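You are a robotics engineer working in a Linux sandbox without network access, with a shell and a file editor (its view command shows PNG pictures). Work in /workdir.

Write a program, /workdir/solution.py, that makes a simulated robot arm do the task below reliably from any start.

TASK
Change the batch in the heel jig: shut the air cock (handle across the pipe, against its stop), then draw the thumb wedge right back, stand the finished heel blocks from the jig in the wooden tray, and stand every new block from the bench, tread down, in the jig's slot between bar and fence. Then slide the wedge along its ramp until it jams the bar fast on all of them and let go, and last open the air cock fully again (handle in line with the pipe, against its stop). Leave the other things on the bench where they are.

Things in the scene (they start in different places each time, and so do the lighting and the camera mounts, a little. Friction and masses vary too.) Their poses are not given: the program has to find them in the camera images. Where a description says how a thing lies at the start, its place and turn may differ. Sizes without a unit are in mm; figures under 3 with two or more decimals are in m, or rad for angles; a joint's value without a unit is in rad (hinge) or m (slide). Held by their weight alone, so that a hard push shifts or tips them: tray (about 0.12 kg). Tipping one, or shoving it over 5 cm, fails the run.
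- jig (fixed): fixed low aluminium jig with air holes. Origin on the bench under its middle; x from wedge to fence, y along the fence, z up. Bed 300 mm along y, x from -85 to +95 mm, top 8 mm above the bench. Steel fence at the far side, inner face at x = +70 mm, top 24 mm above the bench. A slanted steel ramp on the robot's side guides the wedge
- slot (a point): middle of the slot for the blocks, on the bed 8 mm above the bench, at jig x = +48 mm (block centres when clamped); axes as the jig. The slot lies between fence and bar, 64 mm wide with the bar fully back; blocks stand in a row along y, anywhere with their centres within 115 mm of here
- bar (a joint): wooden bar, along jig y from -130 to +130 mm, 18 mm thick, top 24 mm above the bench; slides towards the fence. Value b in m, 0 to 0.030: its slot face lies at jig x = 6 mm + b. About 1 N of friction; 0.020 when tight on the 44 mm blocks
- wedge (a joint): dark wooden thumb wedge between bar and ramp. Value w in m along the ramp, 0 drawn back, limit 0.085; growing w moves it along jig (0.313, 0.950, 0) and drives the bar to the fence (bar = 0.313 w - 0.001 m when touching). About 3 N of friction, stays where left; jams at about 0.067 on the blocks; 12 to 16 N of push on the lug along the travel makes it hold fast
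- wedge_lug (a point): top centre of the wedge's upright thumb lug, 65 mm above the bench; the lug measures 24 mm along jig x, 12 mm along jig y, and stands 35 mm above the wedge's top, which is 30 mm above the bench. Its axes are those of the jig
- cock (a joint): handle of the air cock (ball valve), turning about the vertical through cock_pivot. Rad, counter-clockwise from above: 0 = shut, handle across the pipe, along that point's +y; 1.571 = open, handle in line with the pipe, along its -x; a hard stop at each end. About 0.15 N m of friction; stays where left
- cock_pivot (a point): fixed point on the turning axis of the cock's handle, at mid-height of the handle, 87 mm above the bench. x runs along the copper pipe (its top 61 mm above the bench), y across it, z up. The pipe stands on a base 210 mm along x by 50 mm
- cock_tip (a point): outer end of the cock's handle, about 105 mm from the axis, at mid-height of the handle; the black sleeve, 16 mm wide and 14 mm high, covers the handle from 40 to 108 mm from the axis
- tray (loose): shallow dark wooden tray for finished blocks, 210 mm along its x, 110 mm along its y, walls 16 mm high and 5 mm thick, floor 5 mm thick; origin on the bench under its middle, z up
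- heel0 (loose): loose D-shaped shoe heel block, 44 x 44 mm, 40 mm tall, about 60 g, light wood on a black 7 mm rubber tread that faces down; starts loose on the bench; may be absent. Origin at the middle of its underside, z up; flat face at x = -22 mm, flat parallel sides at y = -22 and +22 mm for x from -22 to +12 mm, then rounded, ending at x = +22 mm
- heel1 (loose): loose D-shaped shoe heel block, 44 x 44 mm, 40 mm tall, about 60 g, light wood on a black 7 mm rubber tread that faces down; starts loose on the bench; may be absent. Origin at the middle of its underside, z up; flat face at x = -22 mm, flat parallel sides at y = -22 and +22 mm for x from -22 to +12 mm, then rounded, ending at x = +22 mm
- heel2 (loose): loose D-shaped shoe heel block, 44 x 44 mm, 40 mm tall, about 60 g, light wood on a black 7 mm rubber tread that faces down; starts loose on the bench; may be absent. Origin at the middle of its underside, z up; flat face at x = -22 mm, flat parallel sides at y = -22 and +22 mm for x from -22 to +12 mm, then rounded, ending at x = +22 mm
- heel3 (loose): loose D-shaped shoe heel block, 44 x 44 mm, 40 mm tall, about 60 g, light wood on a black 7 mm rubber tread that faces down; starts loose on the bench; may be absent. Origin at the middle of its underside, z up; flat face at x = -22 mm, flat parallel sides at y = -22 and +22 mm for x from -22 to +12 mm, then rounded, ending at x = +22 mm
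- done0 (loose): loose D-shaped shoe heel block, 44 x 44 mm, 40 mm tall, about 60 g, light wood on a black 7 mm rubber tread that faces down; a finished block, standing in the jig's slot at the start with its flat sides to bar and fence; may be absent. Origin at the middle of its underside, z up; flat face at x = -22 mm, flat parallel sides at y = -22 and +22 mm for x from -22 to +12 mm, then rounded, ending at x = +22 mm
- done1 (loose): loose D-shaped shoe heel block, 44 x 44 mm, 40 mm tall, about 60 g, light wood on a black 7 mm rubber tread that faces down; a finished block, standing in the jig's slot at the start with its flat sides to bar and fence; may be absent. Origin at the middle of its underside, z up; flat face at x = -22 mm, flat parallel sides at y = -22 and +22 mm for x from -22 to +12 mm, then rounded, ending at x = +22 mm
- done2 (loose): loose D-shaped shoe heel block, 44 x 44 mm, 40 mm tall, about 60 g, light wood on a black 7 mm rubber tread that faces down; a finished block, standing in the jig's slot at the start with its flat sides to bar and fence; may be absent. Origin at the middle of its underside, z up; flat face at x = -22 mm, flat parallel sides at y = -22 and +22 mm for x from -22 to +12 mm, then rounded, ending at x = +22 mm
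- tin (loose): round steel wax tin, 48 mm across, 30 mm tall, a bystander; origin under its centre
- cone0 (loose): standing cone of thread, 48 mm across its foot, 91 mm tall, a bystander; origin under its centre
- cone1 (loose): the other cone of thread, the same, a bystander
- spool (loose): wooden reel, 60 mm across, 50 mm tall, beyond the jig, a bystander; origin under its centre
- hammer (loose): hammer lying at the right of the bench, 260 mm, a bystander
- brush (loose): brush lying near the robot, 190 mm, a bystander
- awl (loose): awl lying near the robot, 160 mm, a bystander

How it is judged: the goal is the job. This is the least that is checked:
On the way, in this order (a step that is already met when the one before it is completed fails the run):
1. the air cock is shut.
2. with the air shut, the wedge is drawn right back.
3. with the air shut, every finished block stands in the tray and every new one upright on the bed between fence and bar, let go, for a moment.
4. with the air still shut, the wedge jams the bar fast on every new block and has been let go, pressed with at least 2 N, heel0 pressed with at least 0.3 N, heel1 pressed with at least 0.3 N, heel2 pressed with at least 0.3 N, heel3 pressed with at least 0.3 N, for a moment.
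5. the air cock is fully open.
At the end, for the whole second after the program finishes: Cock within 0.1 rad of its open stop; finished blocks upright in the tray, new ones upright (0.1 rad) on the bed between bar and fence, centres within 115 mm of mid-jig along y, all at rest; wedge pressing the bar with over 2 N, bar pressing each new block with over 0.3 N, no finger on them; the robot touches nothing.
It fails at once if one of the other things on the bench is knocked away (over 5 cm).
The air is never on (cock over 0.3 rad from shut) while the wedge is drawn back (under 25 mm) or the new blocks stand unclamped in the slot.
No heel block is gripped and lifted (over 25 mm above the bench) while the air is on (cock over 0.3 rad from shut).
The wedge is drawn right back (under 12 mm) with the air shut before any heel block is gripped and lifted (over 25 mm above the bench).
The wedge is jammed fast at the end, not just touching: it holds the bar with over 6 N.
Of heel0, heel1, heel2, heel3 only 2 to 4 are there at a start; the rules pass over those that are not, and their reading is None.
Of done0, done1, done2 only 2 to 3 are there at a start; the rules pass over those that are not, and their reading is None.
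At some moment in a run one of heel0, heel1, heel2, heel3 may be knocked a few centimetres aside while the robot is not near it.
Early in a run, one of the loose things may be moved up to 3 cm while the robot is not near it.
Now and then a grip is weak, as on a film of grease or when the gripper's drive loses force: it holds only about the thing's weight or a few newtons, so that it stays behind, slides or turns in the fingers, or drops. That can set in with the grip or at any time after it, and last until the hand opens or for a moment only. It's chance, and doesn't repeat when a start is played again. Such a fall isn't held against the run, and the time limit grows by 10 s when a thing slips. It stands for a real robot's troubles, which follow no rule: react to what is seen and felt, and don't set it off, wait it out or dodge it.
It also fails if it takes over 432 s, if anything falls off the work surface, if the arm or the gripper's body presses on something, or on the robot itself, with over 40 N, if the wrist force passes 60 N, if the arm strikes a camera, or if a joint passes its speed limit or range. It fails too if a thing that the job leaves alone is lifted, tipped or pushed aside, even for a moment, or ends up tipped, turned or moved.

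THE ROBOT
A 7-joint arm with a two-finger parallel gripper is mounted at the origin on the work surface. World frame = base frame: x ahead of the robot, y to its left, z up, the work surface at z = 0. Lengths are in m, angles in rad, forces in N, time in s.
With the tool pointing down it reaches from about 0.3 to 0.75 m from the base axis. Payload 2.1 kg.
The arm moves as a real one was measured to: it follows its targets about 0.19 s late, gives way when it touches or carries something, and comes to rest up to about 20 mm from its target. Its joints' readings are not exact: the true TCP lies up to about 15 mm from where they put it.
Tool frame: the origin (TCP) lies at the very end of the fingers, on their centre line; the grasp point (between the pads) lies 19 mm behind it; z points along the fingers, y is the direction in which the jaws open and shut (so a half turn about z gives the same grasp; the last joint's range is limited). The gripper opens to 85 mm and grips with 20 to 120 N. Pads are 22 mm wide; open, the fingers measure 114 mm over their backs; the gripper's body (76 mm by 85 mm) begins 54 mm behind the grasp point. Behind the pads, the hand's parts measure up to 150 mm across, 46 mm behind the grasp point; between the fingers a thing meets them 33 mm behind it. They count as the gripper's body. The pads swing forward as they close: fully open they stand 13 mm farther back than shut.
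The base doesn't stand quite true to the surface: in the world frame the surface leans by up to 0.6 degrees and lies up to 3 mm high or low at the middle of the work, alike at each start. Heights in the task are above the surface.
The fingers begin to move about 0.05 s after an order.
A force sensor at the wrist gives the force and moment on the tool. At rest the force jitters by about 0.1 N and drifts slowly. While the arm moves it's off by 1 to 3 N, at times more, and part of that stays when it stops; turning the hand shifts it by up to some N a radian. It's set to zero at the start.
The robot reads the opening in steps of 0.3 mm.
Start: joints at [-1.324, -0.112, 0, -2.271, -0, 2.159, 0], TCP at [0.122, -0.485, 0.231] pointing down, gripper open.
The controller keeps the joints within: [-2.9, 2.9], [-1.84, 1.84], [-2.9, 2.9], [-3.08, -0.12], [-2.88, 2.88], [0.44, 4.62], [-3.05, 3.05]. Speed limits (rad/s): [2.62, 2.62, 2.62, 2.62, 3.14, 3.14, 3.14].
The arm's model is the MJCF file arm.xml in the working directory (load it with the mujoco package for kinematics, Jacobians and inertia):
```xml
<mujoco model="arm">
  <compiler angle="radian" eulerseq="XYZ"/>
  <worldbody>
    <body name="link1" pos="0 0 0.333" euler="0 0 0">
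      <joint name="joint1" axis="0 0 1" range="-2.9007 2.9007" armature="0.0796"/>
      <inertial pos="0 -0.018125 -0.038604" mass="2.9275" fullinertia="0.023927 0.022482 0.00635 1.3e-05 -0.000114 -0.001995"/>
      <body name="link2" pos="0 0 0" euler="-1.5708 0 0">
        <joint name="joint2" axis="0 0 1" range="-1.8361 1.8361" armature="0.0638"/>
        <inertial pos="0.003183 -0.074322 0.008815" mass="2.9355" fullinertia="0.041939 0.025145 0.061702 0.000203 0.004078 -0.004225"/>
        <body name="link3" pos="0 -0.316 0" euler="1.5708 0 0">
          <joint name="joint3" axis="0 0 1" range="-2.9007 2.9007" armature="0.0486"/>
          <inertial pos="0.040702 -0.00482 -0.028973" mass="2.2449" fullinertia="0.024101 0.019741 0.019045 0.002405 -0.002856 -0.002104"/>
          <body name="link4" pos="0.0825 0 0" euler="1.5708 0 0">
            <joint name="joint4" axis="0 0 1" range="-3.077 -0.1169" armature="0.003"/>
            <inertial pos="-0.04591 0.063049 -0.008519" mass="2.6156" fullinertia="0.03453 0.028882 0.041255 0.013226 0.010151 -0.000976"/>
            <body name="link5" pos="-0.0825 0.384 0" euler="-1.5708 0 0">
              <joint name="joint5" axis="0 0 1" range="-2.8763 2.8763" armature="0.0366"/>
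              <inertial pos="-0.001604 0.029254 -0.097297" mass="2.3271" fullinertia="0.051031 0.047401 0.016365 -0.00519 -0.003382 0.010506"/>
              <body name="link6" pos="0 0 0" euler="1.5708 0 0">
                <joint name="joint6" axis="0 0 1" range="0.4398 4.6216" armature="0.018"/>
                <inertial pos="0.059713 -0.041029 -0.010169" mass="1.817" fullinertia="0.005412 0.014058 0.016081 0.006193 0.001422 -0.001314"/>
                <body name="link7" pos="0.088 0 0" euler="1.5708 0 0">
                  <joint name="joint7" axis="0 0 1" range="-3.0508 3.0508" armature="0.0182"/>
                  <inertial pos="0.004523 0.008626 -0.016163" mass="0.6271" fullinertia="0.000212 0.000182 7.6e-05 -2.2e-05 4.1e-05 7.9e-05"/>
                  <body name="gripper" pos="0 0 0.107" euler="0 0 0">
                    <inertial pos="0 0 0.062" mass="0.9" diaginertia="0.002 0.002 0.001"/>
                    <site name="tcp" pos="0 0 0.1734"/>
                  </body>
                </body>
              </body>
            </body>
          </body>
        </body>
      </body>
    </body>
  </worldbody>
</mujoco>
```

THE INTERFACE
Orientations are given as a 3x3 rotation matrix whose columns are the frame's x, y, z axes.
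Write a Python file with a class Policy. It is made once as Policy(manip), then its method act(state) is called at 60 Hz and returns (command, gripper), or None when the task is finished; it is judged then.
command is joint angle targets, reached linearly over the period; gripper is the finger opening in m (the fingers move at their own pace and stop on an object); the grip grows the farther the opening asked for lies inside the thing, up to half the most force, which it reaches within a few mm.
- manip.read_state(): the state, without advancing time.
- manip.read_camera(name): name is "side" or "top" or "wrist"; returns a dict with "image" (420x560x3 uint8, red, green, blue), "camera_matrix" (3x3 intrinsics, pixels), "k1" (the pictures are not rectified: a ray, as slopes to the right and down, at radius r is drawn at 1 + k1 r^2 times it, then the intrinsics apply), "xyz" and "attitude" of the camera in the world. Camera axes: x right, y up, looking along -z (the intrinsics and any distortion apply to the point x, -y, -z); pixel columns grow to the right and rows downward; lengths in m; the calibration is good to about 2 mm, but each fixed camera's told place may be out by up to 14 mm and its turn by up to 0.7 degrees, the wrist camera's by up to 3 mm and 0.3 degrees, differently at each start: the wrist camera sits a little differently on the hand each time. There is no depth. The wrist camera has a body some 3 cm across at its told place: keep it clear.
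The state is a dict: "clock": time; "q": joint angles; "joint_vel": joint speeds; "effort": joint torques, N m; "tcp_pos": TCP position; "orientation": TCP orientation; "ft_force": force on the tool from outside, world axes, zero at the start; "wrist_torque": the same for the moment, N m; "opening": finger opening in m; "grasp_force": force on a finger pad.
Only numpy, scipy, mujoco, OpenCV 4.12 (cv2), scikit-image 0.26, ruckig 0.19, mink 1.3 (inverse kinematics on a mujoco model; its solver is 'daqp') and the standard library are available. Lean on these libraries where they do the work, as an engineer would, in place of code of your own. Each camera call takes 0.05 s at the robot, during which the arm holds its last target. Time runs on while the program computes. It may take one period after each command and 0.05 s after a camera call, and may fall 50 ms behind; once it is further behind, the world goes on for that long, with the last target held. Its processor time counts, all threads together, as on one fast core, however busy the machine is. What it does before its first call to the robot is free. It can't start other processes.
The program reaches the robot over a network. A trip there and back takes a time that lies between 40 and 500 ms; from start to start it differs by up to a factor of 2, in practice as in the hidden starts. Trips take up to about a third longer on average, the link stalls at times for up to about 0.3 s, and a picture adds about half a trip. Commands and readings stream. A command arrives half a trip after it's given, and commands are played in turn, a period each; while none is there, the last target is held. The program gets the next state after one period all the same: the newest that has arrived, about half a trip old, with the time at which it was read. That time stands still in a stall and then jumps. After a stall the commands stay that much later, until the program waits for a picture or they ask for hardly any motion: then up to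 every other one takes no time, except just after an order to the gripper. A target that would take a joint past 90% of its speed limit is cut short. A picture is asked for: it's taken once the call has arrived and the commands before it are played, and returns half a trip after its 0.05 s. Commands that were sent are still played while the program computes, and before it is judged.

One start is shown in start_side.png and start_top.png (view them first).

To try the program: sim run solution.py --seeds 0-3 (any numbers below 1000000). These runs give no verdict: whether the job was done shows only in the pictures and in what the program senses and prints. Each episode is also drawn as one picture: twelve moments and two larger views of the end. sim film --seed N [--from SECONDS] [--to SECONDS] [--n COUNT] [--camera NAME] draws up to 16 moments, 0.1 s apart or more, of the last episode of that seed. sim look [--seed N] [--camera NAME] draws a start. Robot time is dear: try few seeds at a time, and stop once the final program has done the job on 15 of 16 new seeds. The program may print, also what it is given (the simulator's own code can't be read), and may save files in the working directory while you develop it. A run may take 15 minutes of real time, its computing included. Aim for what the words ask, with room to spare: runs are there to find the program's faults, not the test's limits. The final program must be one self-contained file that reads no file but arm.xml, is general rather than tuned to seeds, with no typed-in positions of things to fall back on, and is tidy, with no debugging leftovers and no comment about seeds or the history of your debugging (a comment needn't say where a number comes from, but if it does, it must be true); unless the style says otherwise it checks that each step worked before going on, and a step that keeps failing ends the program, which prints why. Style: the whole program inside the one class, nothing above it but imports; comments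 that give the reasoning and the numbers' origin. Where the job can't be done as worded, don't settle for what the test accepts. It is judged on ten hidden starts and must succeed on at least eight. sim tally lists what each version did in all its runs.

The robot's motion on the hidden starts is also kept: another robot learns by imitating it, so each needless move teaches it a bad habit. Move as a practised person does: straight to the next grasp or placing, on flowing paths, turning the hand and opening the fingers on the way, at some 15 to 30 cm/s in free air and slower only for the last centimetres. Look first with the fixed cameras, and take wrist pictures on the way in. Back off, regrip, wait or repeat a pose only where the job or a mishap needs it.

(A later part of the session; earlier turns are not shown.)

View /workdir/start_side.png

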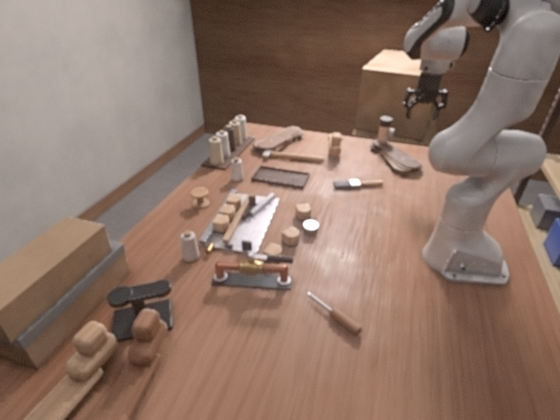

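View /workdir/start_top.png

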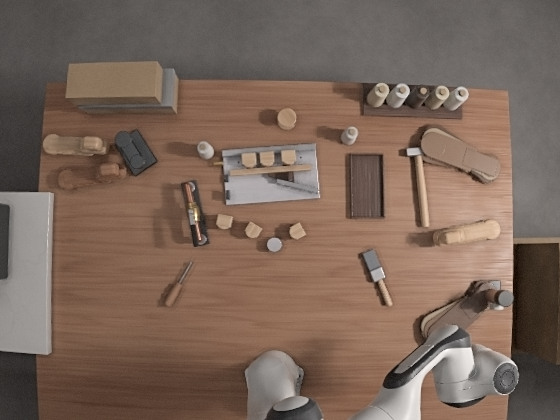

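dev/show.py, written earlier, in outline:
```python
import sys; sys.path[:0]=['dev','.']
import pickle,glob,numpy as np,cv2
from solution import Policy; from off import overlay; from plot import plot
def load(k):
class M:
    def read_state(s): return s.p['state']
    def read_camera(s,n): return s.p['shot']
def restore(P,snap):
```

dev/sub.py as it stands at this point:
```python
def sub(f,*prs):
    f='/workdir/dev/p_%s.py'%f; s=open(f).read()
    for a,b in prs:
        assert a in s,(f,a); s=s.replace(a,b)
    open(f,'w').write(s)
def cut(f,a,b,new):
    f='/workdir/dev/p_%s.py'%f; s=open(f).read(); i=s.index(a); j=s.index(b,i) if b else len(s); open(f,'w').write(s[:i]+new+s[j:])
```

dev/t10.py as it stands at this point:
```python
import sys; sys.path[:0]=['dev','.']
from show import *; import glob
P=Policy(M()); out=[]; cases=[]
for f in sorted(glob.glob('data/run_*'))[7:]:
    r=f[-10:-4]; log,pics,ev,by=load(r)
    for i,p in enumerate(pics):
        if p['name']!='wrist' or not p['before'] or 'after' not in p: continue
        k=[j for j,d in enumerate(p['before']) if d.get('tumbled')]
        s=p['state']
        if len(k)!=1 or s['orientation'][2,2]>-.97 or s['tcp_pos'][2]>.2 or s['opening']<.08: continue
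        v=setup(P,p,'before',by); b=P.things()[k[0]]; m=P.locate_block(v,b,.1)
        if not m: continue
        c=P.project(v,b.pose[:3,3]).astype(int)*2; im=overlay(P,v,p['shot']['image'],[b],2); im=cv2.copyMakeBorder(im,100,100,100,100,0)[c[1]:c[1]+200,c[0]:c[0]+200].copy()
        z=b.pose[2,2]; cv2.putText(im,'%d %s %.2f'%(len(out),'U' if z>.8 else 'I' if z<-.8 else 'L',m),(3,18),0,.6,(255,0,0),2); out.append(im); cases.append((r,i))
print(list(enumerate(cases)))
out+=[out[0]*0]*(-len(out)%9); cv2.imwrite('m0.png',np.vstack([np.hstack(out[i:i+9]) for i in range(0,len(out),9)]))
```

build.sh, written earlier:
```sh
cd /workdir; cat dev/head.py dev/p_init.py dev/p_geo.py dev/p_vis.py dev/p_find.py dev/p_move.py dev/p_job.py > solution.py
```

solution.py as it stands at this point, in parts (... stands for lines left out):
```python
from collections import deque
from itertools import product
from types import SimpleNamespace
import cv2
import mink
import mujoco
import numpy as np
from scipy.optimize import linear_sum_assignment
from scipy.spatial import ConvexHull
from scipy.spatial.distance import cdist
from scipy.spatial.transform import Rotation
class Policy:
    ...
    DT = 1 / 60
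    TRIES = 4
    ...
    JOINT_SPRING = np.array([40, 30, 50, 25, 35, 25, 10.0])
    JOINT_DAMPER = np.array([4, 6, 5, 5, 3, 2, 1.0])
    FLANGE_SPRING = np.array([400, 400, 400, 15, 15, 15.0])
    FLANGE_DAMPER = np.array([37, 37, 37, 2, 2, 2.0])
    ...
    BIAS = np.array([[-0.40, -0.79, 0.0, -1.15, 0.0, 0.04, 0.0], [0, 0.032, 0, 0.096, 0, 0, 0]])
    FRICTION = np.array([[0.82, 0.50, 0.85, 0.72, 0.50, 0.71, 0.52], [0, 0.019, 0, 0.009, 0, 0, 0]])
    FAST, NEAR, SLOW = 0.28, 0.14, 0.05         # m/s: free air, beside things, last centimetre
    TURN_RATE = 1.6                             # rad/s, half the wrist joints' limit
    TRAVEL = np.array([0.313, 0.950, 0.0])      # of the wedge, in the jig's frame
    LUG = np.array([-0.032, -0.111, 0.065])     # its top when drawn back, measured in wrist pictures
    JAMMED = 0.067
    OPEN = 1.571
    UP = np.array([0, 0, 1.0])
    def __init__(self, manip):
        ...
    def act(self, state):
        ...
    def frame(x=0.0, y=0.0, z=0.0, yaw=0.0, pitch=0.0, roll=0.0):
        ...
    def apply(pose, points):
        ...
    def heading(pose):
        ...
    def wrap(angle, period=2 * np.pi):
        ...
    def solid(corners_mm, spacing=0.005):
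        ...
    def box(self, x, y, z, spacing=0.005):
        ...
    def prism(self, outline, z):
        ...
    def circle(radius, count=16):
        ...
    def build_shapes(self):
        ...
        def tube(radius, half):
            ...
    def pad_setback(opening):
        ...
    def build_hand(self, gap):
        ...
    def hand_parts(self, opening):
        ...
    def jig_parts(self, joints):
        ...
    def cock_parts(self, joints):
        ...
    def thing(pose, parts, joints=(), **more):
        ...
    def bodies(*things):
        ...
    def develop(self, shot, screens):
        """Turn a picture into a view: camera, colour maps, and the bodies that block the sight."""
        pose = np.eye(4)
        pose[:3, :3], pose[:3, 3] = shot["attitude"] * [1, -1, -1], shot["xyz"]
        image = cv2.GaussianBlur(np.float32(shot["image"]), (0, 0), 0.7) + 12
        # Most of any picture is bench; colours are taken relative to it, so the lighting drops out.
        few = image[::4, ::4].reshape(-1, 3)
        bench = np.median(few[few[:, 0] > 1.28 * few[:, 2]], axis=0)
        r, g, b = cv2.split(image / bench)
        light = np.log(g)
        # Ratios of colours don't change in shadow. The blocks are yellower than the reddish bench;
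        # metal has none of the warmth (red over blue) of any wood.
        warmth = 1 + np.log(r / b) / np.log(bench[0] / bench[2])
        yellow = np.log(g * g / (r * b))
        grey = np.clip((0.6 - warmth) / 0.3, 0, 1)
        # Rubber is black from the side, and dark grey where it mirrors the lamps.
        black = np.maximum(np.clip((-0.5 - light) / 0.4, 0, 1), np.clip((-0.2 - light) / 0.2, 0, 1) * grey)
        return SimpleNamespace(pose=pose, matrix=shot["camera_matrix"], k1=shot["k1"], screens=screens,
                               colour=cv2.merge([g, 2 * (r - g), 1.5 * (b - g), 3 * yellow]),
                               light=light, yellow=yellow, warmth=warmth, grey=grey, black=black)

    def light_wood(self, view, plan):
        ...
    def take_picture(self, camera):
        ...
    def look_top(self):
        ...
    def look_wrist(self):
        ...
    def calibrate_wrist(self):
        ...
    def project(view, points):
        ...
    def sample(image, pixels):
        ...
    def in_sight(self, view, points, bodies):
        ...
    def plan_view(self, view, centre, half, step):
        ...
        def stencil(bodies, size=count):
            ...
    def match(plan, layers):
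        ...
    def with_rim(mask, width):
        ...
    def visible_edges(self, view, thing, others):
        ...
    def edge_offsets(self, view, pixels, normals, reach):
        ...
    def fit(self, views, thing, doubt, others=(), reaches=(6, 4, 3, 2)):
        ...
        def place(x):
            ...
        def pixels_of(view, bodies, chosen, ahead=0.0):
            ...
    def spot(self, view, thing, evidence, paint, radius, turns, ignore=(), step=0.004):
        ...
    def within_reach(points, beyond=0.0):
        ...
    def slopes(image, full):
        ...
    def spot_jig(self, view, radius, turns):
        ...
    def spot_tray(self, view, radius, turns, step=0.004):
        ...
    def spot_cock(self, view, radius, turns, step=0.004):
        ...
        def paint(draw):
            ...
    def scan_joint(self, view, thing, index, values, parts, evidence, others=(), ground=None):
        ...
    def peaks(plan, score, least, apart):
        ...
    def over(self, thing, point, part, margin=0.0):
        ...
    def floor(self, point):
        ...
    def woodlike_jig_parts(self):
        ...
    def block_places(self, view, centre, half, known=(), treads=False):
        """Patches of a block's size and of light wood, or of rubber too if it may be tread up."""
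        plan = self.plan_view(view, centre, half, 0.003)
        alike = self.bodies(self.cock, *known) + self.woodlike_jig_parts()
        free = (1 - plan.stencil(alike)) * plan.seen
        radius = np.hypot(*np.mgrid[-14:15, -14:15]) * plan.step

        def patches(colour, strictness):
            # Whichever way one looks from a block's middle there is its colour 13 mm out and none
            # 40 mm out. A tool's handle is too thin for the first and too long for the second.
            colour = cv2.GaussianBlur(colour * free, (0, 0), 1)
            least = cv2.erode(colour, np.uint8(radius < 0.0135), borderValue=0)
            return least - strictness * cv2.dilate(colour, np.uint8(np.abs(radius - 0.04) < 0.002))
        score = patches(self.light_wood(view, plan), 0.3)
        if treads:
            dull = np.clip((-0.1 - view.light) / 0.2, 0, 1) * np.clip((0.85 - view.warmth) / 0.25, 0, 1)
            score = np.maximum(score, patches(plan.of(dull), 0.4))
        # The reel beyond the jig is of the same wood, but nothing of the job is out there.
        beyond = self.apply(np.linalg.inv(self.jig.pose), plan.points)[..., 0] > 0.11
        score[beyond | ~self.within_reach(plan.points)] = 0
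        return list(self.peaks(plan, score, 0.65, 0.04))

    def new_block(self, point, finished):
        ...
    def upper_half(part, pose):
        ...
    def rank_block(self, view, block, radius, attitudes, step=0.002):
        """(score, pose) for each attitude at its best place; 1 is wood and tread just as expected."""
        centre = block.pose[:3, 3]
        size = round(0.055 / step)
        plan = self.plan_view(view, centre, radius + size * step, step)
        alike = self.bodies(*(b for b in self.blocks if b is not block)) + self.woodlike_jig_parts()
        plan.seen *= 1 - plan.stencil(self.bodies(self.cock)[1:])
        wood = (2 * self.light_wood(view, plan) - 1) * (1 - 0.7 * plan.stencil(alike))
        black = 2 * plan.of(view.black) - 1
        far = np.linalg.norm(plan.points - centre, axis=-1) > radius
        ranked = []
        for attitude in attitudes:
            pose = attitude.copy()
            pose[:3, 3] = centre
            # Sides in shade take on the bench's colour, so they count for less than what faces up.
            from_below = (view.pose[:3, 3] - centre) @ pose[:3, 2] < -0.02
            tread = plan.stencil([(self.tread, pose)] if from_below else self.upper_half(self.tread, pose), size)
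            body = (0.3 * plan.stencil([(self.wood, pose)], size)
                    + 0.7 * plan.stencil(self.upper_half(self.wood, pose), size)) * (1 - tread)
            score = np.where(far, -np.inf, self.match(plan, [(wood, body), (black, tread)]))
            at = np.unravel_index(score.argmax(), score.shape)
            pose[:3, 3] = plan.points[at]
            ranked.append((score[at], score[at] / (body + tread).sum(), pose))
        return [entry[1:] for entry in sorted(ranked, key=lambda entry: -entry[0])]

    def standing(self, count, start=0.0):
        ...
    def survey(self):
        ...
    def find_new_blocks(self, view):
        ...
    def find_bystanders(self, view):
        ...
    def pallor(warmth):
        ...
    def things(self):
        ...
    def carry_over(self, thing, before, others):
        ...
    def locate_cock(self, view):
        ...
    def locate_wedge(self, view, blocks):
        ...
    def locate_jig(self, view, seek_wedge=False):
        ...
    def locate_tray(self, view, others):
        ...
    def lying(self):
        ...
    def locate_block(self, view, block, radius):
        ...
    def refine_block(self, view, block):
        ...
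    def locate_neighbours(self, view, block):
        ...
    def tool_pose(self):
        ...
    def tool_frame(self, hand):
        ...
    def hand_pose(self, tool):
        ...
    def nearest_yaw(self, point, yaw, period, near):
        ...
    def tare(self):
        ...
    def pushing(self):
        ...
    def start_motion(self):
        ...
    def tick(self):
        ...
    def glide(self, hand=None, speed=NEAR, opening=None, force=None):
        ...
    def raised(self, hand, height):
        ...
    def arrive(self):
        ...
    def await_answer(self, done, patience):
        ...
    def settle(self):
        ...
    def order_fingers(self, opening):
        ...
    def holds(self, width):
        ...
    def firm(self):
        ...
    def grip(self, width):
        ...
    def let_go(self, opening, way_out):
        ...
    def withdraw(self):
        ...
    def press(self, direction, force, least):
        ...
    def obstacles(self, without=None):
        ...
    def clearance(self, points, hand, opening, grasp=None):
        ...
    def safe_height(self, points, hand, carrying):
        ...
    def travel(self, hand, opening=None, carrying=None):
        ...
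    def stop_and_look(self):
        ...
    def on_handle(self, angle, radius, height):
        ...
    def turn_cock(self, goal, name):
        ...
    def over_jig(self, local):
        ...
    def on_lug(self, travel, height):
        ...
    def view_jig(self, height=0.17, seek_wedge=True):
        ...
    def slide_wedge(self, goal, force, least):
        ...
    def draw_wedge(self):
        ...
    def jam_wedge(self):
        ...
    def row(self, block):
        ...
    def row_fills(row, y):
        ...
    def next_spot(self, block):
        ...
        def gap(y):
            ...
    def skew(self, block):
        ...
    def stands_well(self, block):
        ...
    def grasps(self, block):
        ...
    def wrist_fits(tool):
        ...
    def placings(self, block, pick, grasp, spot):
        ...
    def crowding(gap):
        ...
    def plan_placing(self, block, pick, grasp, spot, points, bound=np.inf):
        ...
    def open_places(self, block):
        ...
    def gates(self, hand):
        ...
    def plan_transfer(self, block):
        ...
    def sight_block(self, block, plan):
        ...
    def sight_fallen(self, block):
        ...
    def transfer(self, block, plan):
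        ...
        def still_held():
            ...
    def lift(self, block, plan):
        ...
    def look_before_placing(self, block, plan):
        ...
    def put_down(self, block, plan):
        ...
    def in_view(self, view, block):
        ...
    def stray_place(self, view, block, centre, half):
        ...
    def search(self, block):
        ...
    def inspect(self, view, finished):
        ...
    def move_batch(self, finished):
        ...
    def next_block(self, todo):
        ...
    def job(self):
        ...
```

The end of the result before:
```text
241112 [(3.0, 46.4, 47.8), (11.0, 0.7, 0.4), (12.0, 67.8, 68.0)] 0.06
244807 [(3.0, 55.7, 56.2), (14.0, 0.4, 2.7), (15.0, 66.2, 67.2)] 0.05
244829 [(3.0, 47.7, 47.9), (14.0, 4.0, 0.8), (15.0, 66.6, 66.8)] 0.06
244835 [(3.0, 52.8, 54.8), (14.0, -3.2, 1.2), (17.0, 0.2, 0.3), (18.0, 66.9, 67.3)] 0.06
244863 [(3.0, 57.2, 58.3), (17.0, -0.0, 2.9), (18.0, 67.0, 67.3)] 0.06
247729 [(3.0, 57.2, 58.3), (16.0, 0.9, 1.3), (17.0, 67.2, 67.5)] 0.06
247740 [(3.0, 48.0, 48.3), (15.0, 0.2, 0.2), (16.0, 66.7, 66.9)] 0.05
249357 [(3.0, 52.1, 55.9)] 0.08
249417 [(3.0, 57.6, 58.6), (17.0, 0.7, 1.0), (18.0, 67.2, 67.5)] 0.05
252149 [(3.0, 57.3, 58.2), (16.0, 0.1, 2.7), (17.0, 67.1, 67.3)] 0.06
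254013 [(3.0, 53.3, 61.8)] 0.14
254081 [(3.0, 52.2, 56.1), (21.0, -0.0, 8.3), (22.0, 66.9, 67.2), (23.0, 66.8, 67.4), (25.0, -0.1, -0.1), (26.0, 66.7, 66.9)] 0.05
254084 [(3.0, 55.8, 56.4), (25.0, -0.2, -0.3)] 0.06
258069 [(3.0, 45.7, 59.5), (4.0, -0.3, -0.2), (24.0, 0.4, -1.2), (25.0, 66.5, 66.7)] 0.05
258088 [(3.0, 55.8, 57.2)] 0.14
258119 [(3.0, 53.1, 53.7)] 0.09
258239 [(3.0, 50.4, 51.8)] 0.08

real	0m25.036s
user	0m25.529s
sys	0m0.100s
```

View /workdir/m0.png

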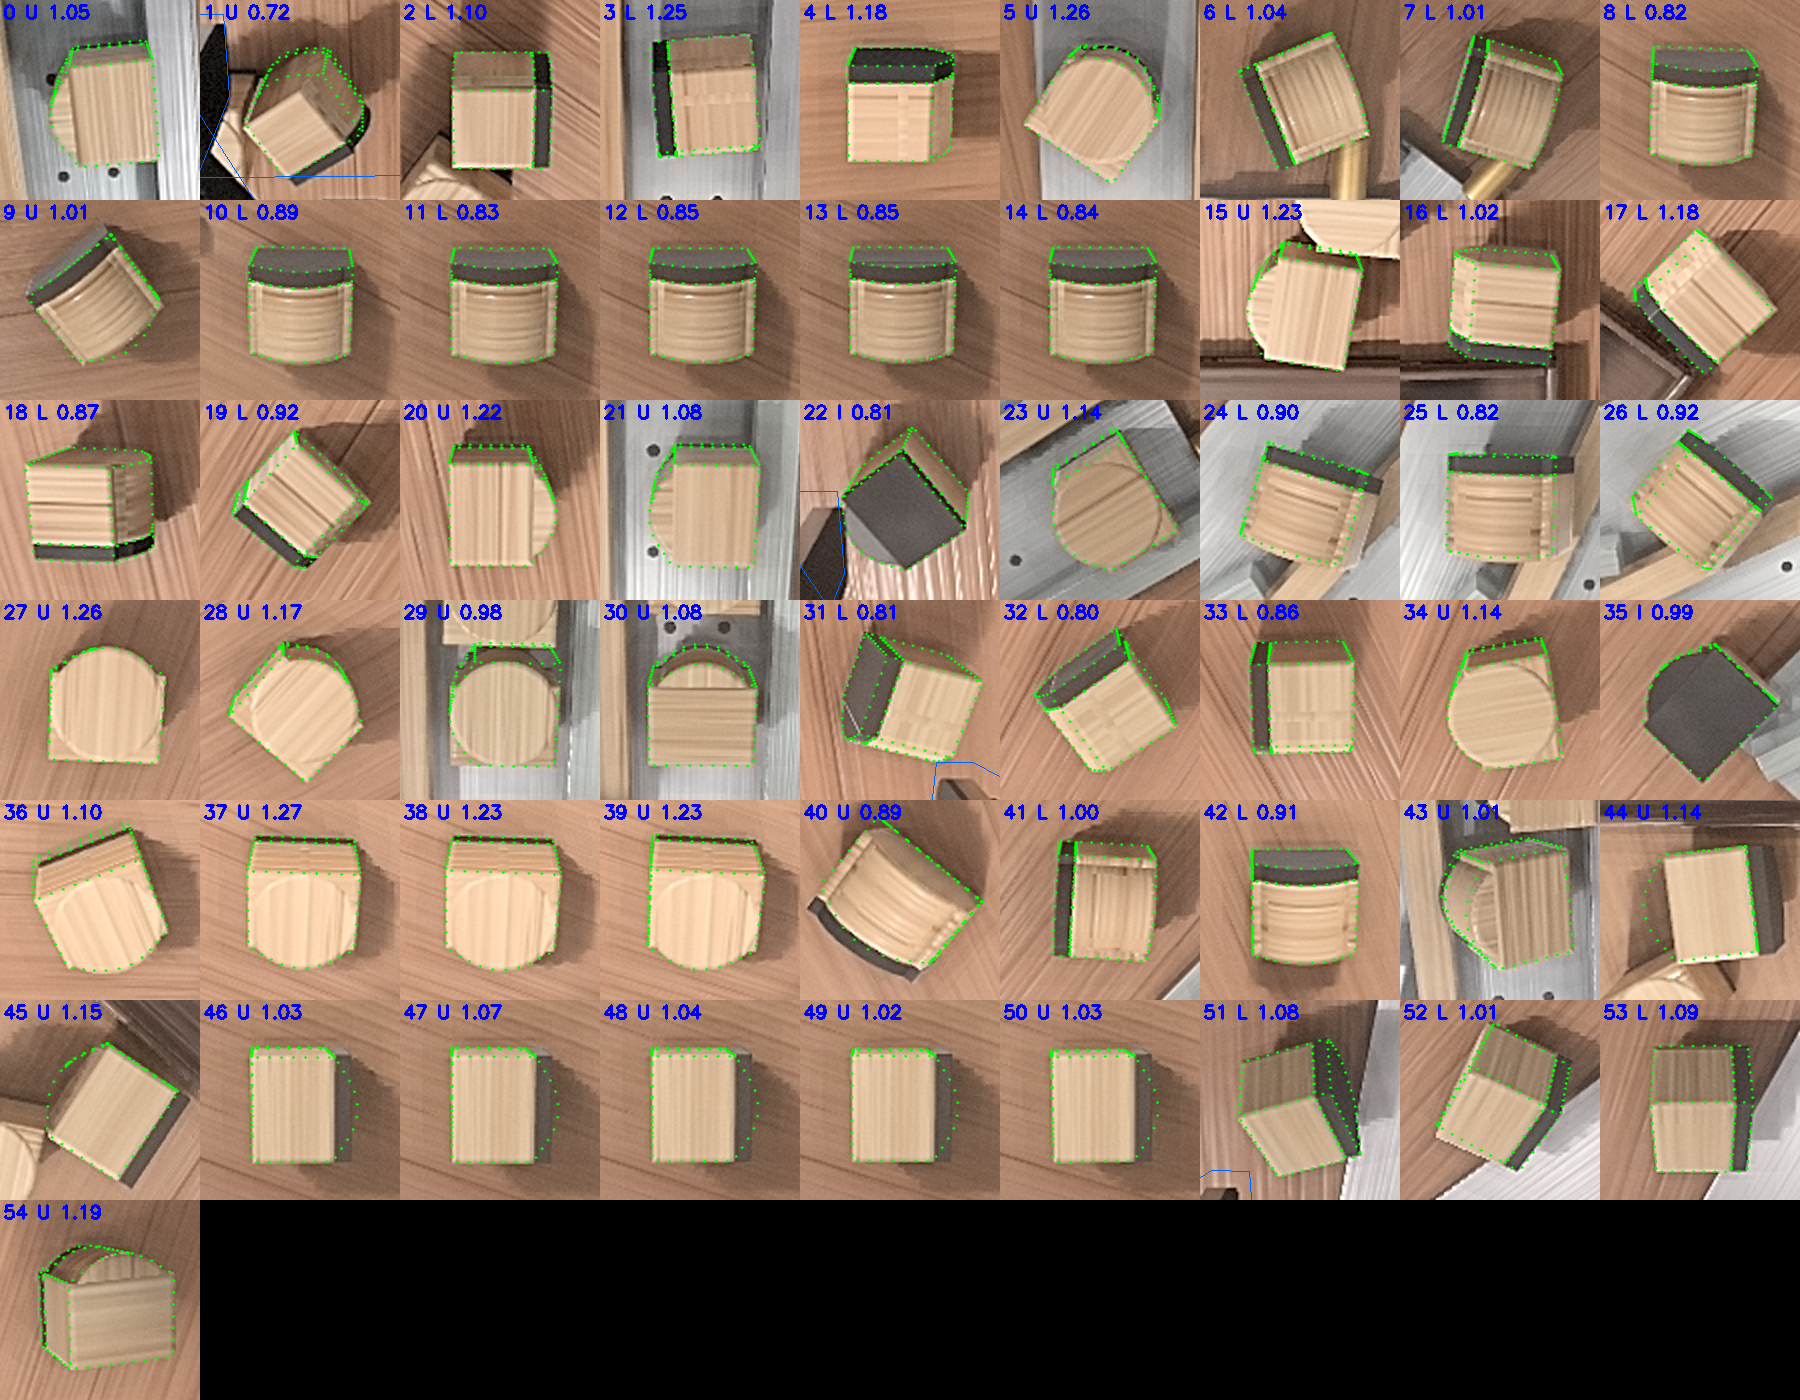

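```bash
cd /workdir && cat > dev/t11.py <<'E'
import sys; sys.path[:0]=['dev','.']
from show import *; import glob
P=Policy(M()); out=[]
for r,i in [('254013',12),('254013',13),('254084',11),('254084',19),('258069',19),('258088',22),('258119',6),('258119',7),('258119',9),('258239',6),('254084',7),('258069',13)]:
    log,pics,ev,by=load(r); p=pics[i]; v=setup(P,p,'after',by); k=[j for j,d in enumerate(p['before']) if d.get('tumbled')][0]
    c=P.project(v,P.things()[k].pose[:3,3]).astype(int); s=np.s_[c[1]-50:c[1]+50,c[0]-50:c[0]+50]
    g=lambda a:cv2.cvtColor(np.uint8(np.clip(a[s],0,1)*255),cv2.COLOR_GRAY2BGR)
    dull = np.clip((-0.1 - v.light) / 0.2, 0, 1) * np.clip((0.85 - v.warmth) / 0.25, 0, 1)
    out.append(cv2.resize(np.vstack([p['shot']['image'][s][...,::-1],g(v.light*.7+.7),g(v.warmth*.8),g(v.black),g(dull),g(np.clip(v.yellow/by,0,1)*(1-v.grey))]),None,fx=1.6,fy=1.6))
cv2.imwrite('m0.png',np.hstack(out))
E
python dev/t11.py
```

View /workdir/m0.png

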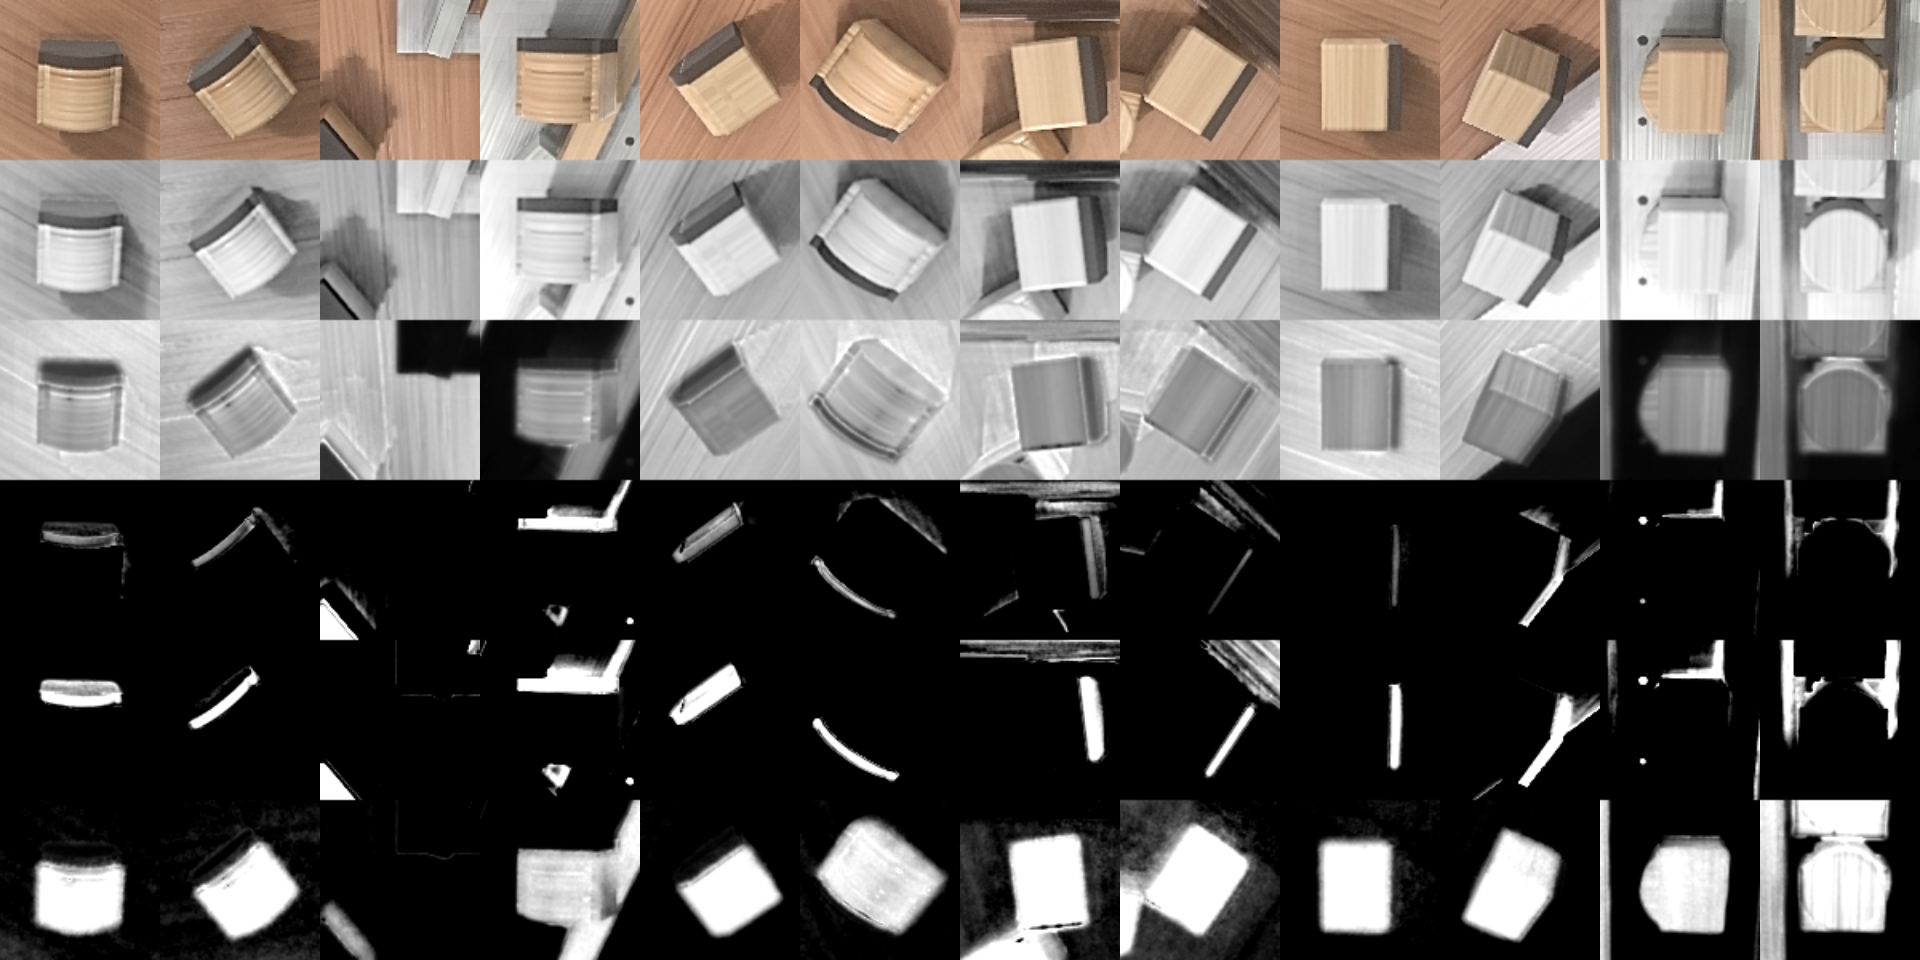

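```bash
cd /workdir && cat > /tmp/e.py <<'E'
import sys; sys.path.insert(0,'dev')
from sub import *
sub('vis',("""        # Rubber is black from the side, and dark grey where it mirrors the lamps.
        black = np.maximum(np.clip((-0.5 - light) / 0.4, 0, 1), np.clip((-0.2 - light) / 0.2, 0, 1) * grey)
""","""        # Rubber that faces the lamps is no darker than a shadow on the bench, but less warm.
        black = np.clip((-0.03 - light) / 0.2, 0, 1) * np.clip((0.9 - warmth) / 0.25, 0, 1)
        black = np.maximum(black, np.clip((-0.7 - light) / 0.3, 0, 1))
"""))
sub('find',("""            dull = np.clip((-0.1 - view.light) / 0.2, 0, 1) * np.clip((0.85 - view.warmth) / 0.25, 0, 1)
            score = np.maximum(score, patches(plan.of(dull), 0.4))
""","""            score = np.maximum(score, patches(plan.of(view.black), 0.4))
"""),
("""        wood = (2 * self.light_wood(view, plan) - 1) * (1 - 0.7 * plan.stencil(alike))
        black = 2 * plan.of(view.black) - 1
""","""        wood = (2 * self.light_wood(view, plan) - 1) * (1 - 0.7 * plan.stencil(alike))
        black = 2 * plan.of(view.black) - 1
        if block.tumbled:
            wood = np.minimum(wood, -black)
"""))
E
python /tmp/e.py && sh dev/build.sh; time python dev/t10.py >/dev/null
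```

View /workdir/m0.png

```text

real	0m25.678s
user	0m26.120s
sys	0m0.140s
```

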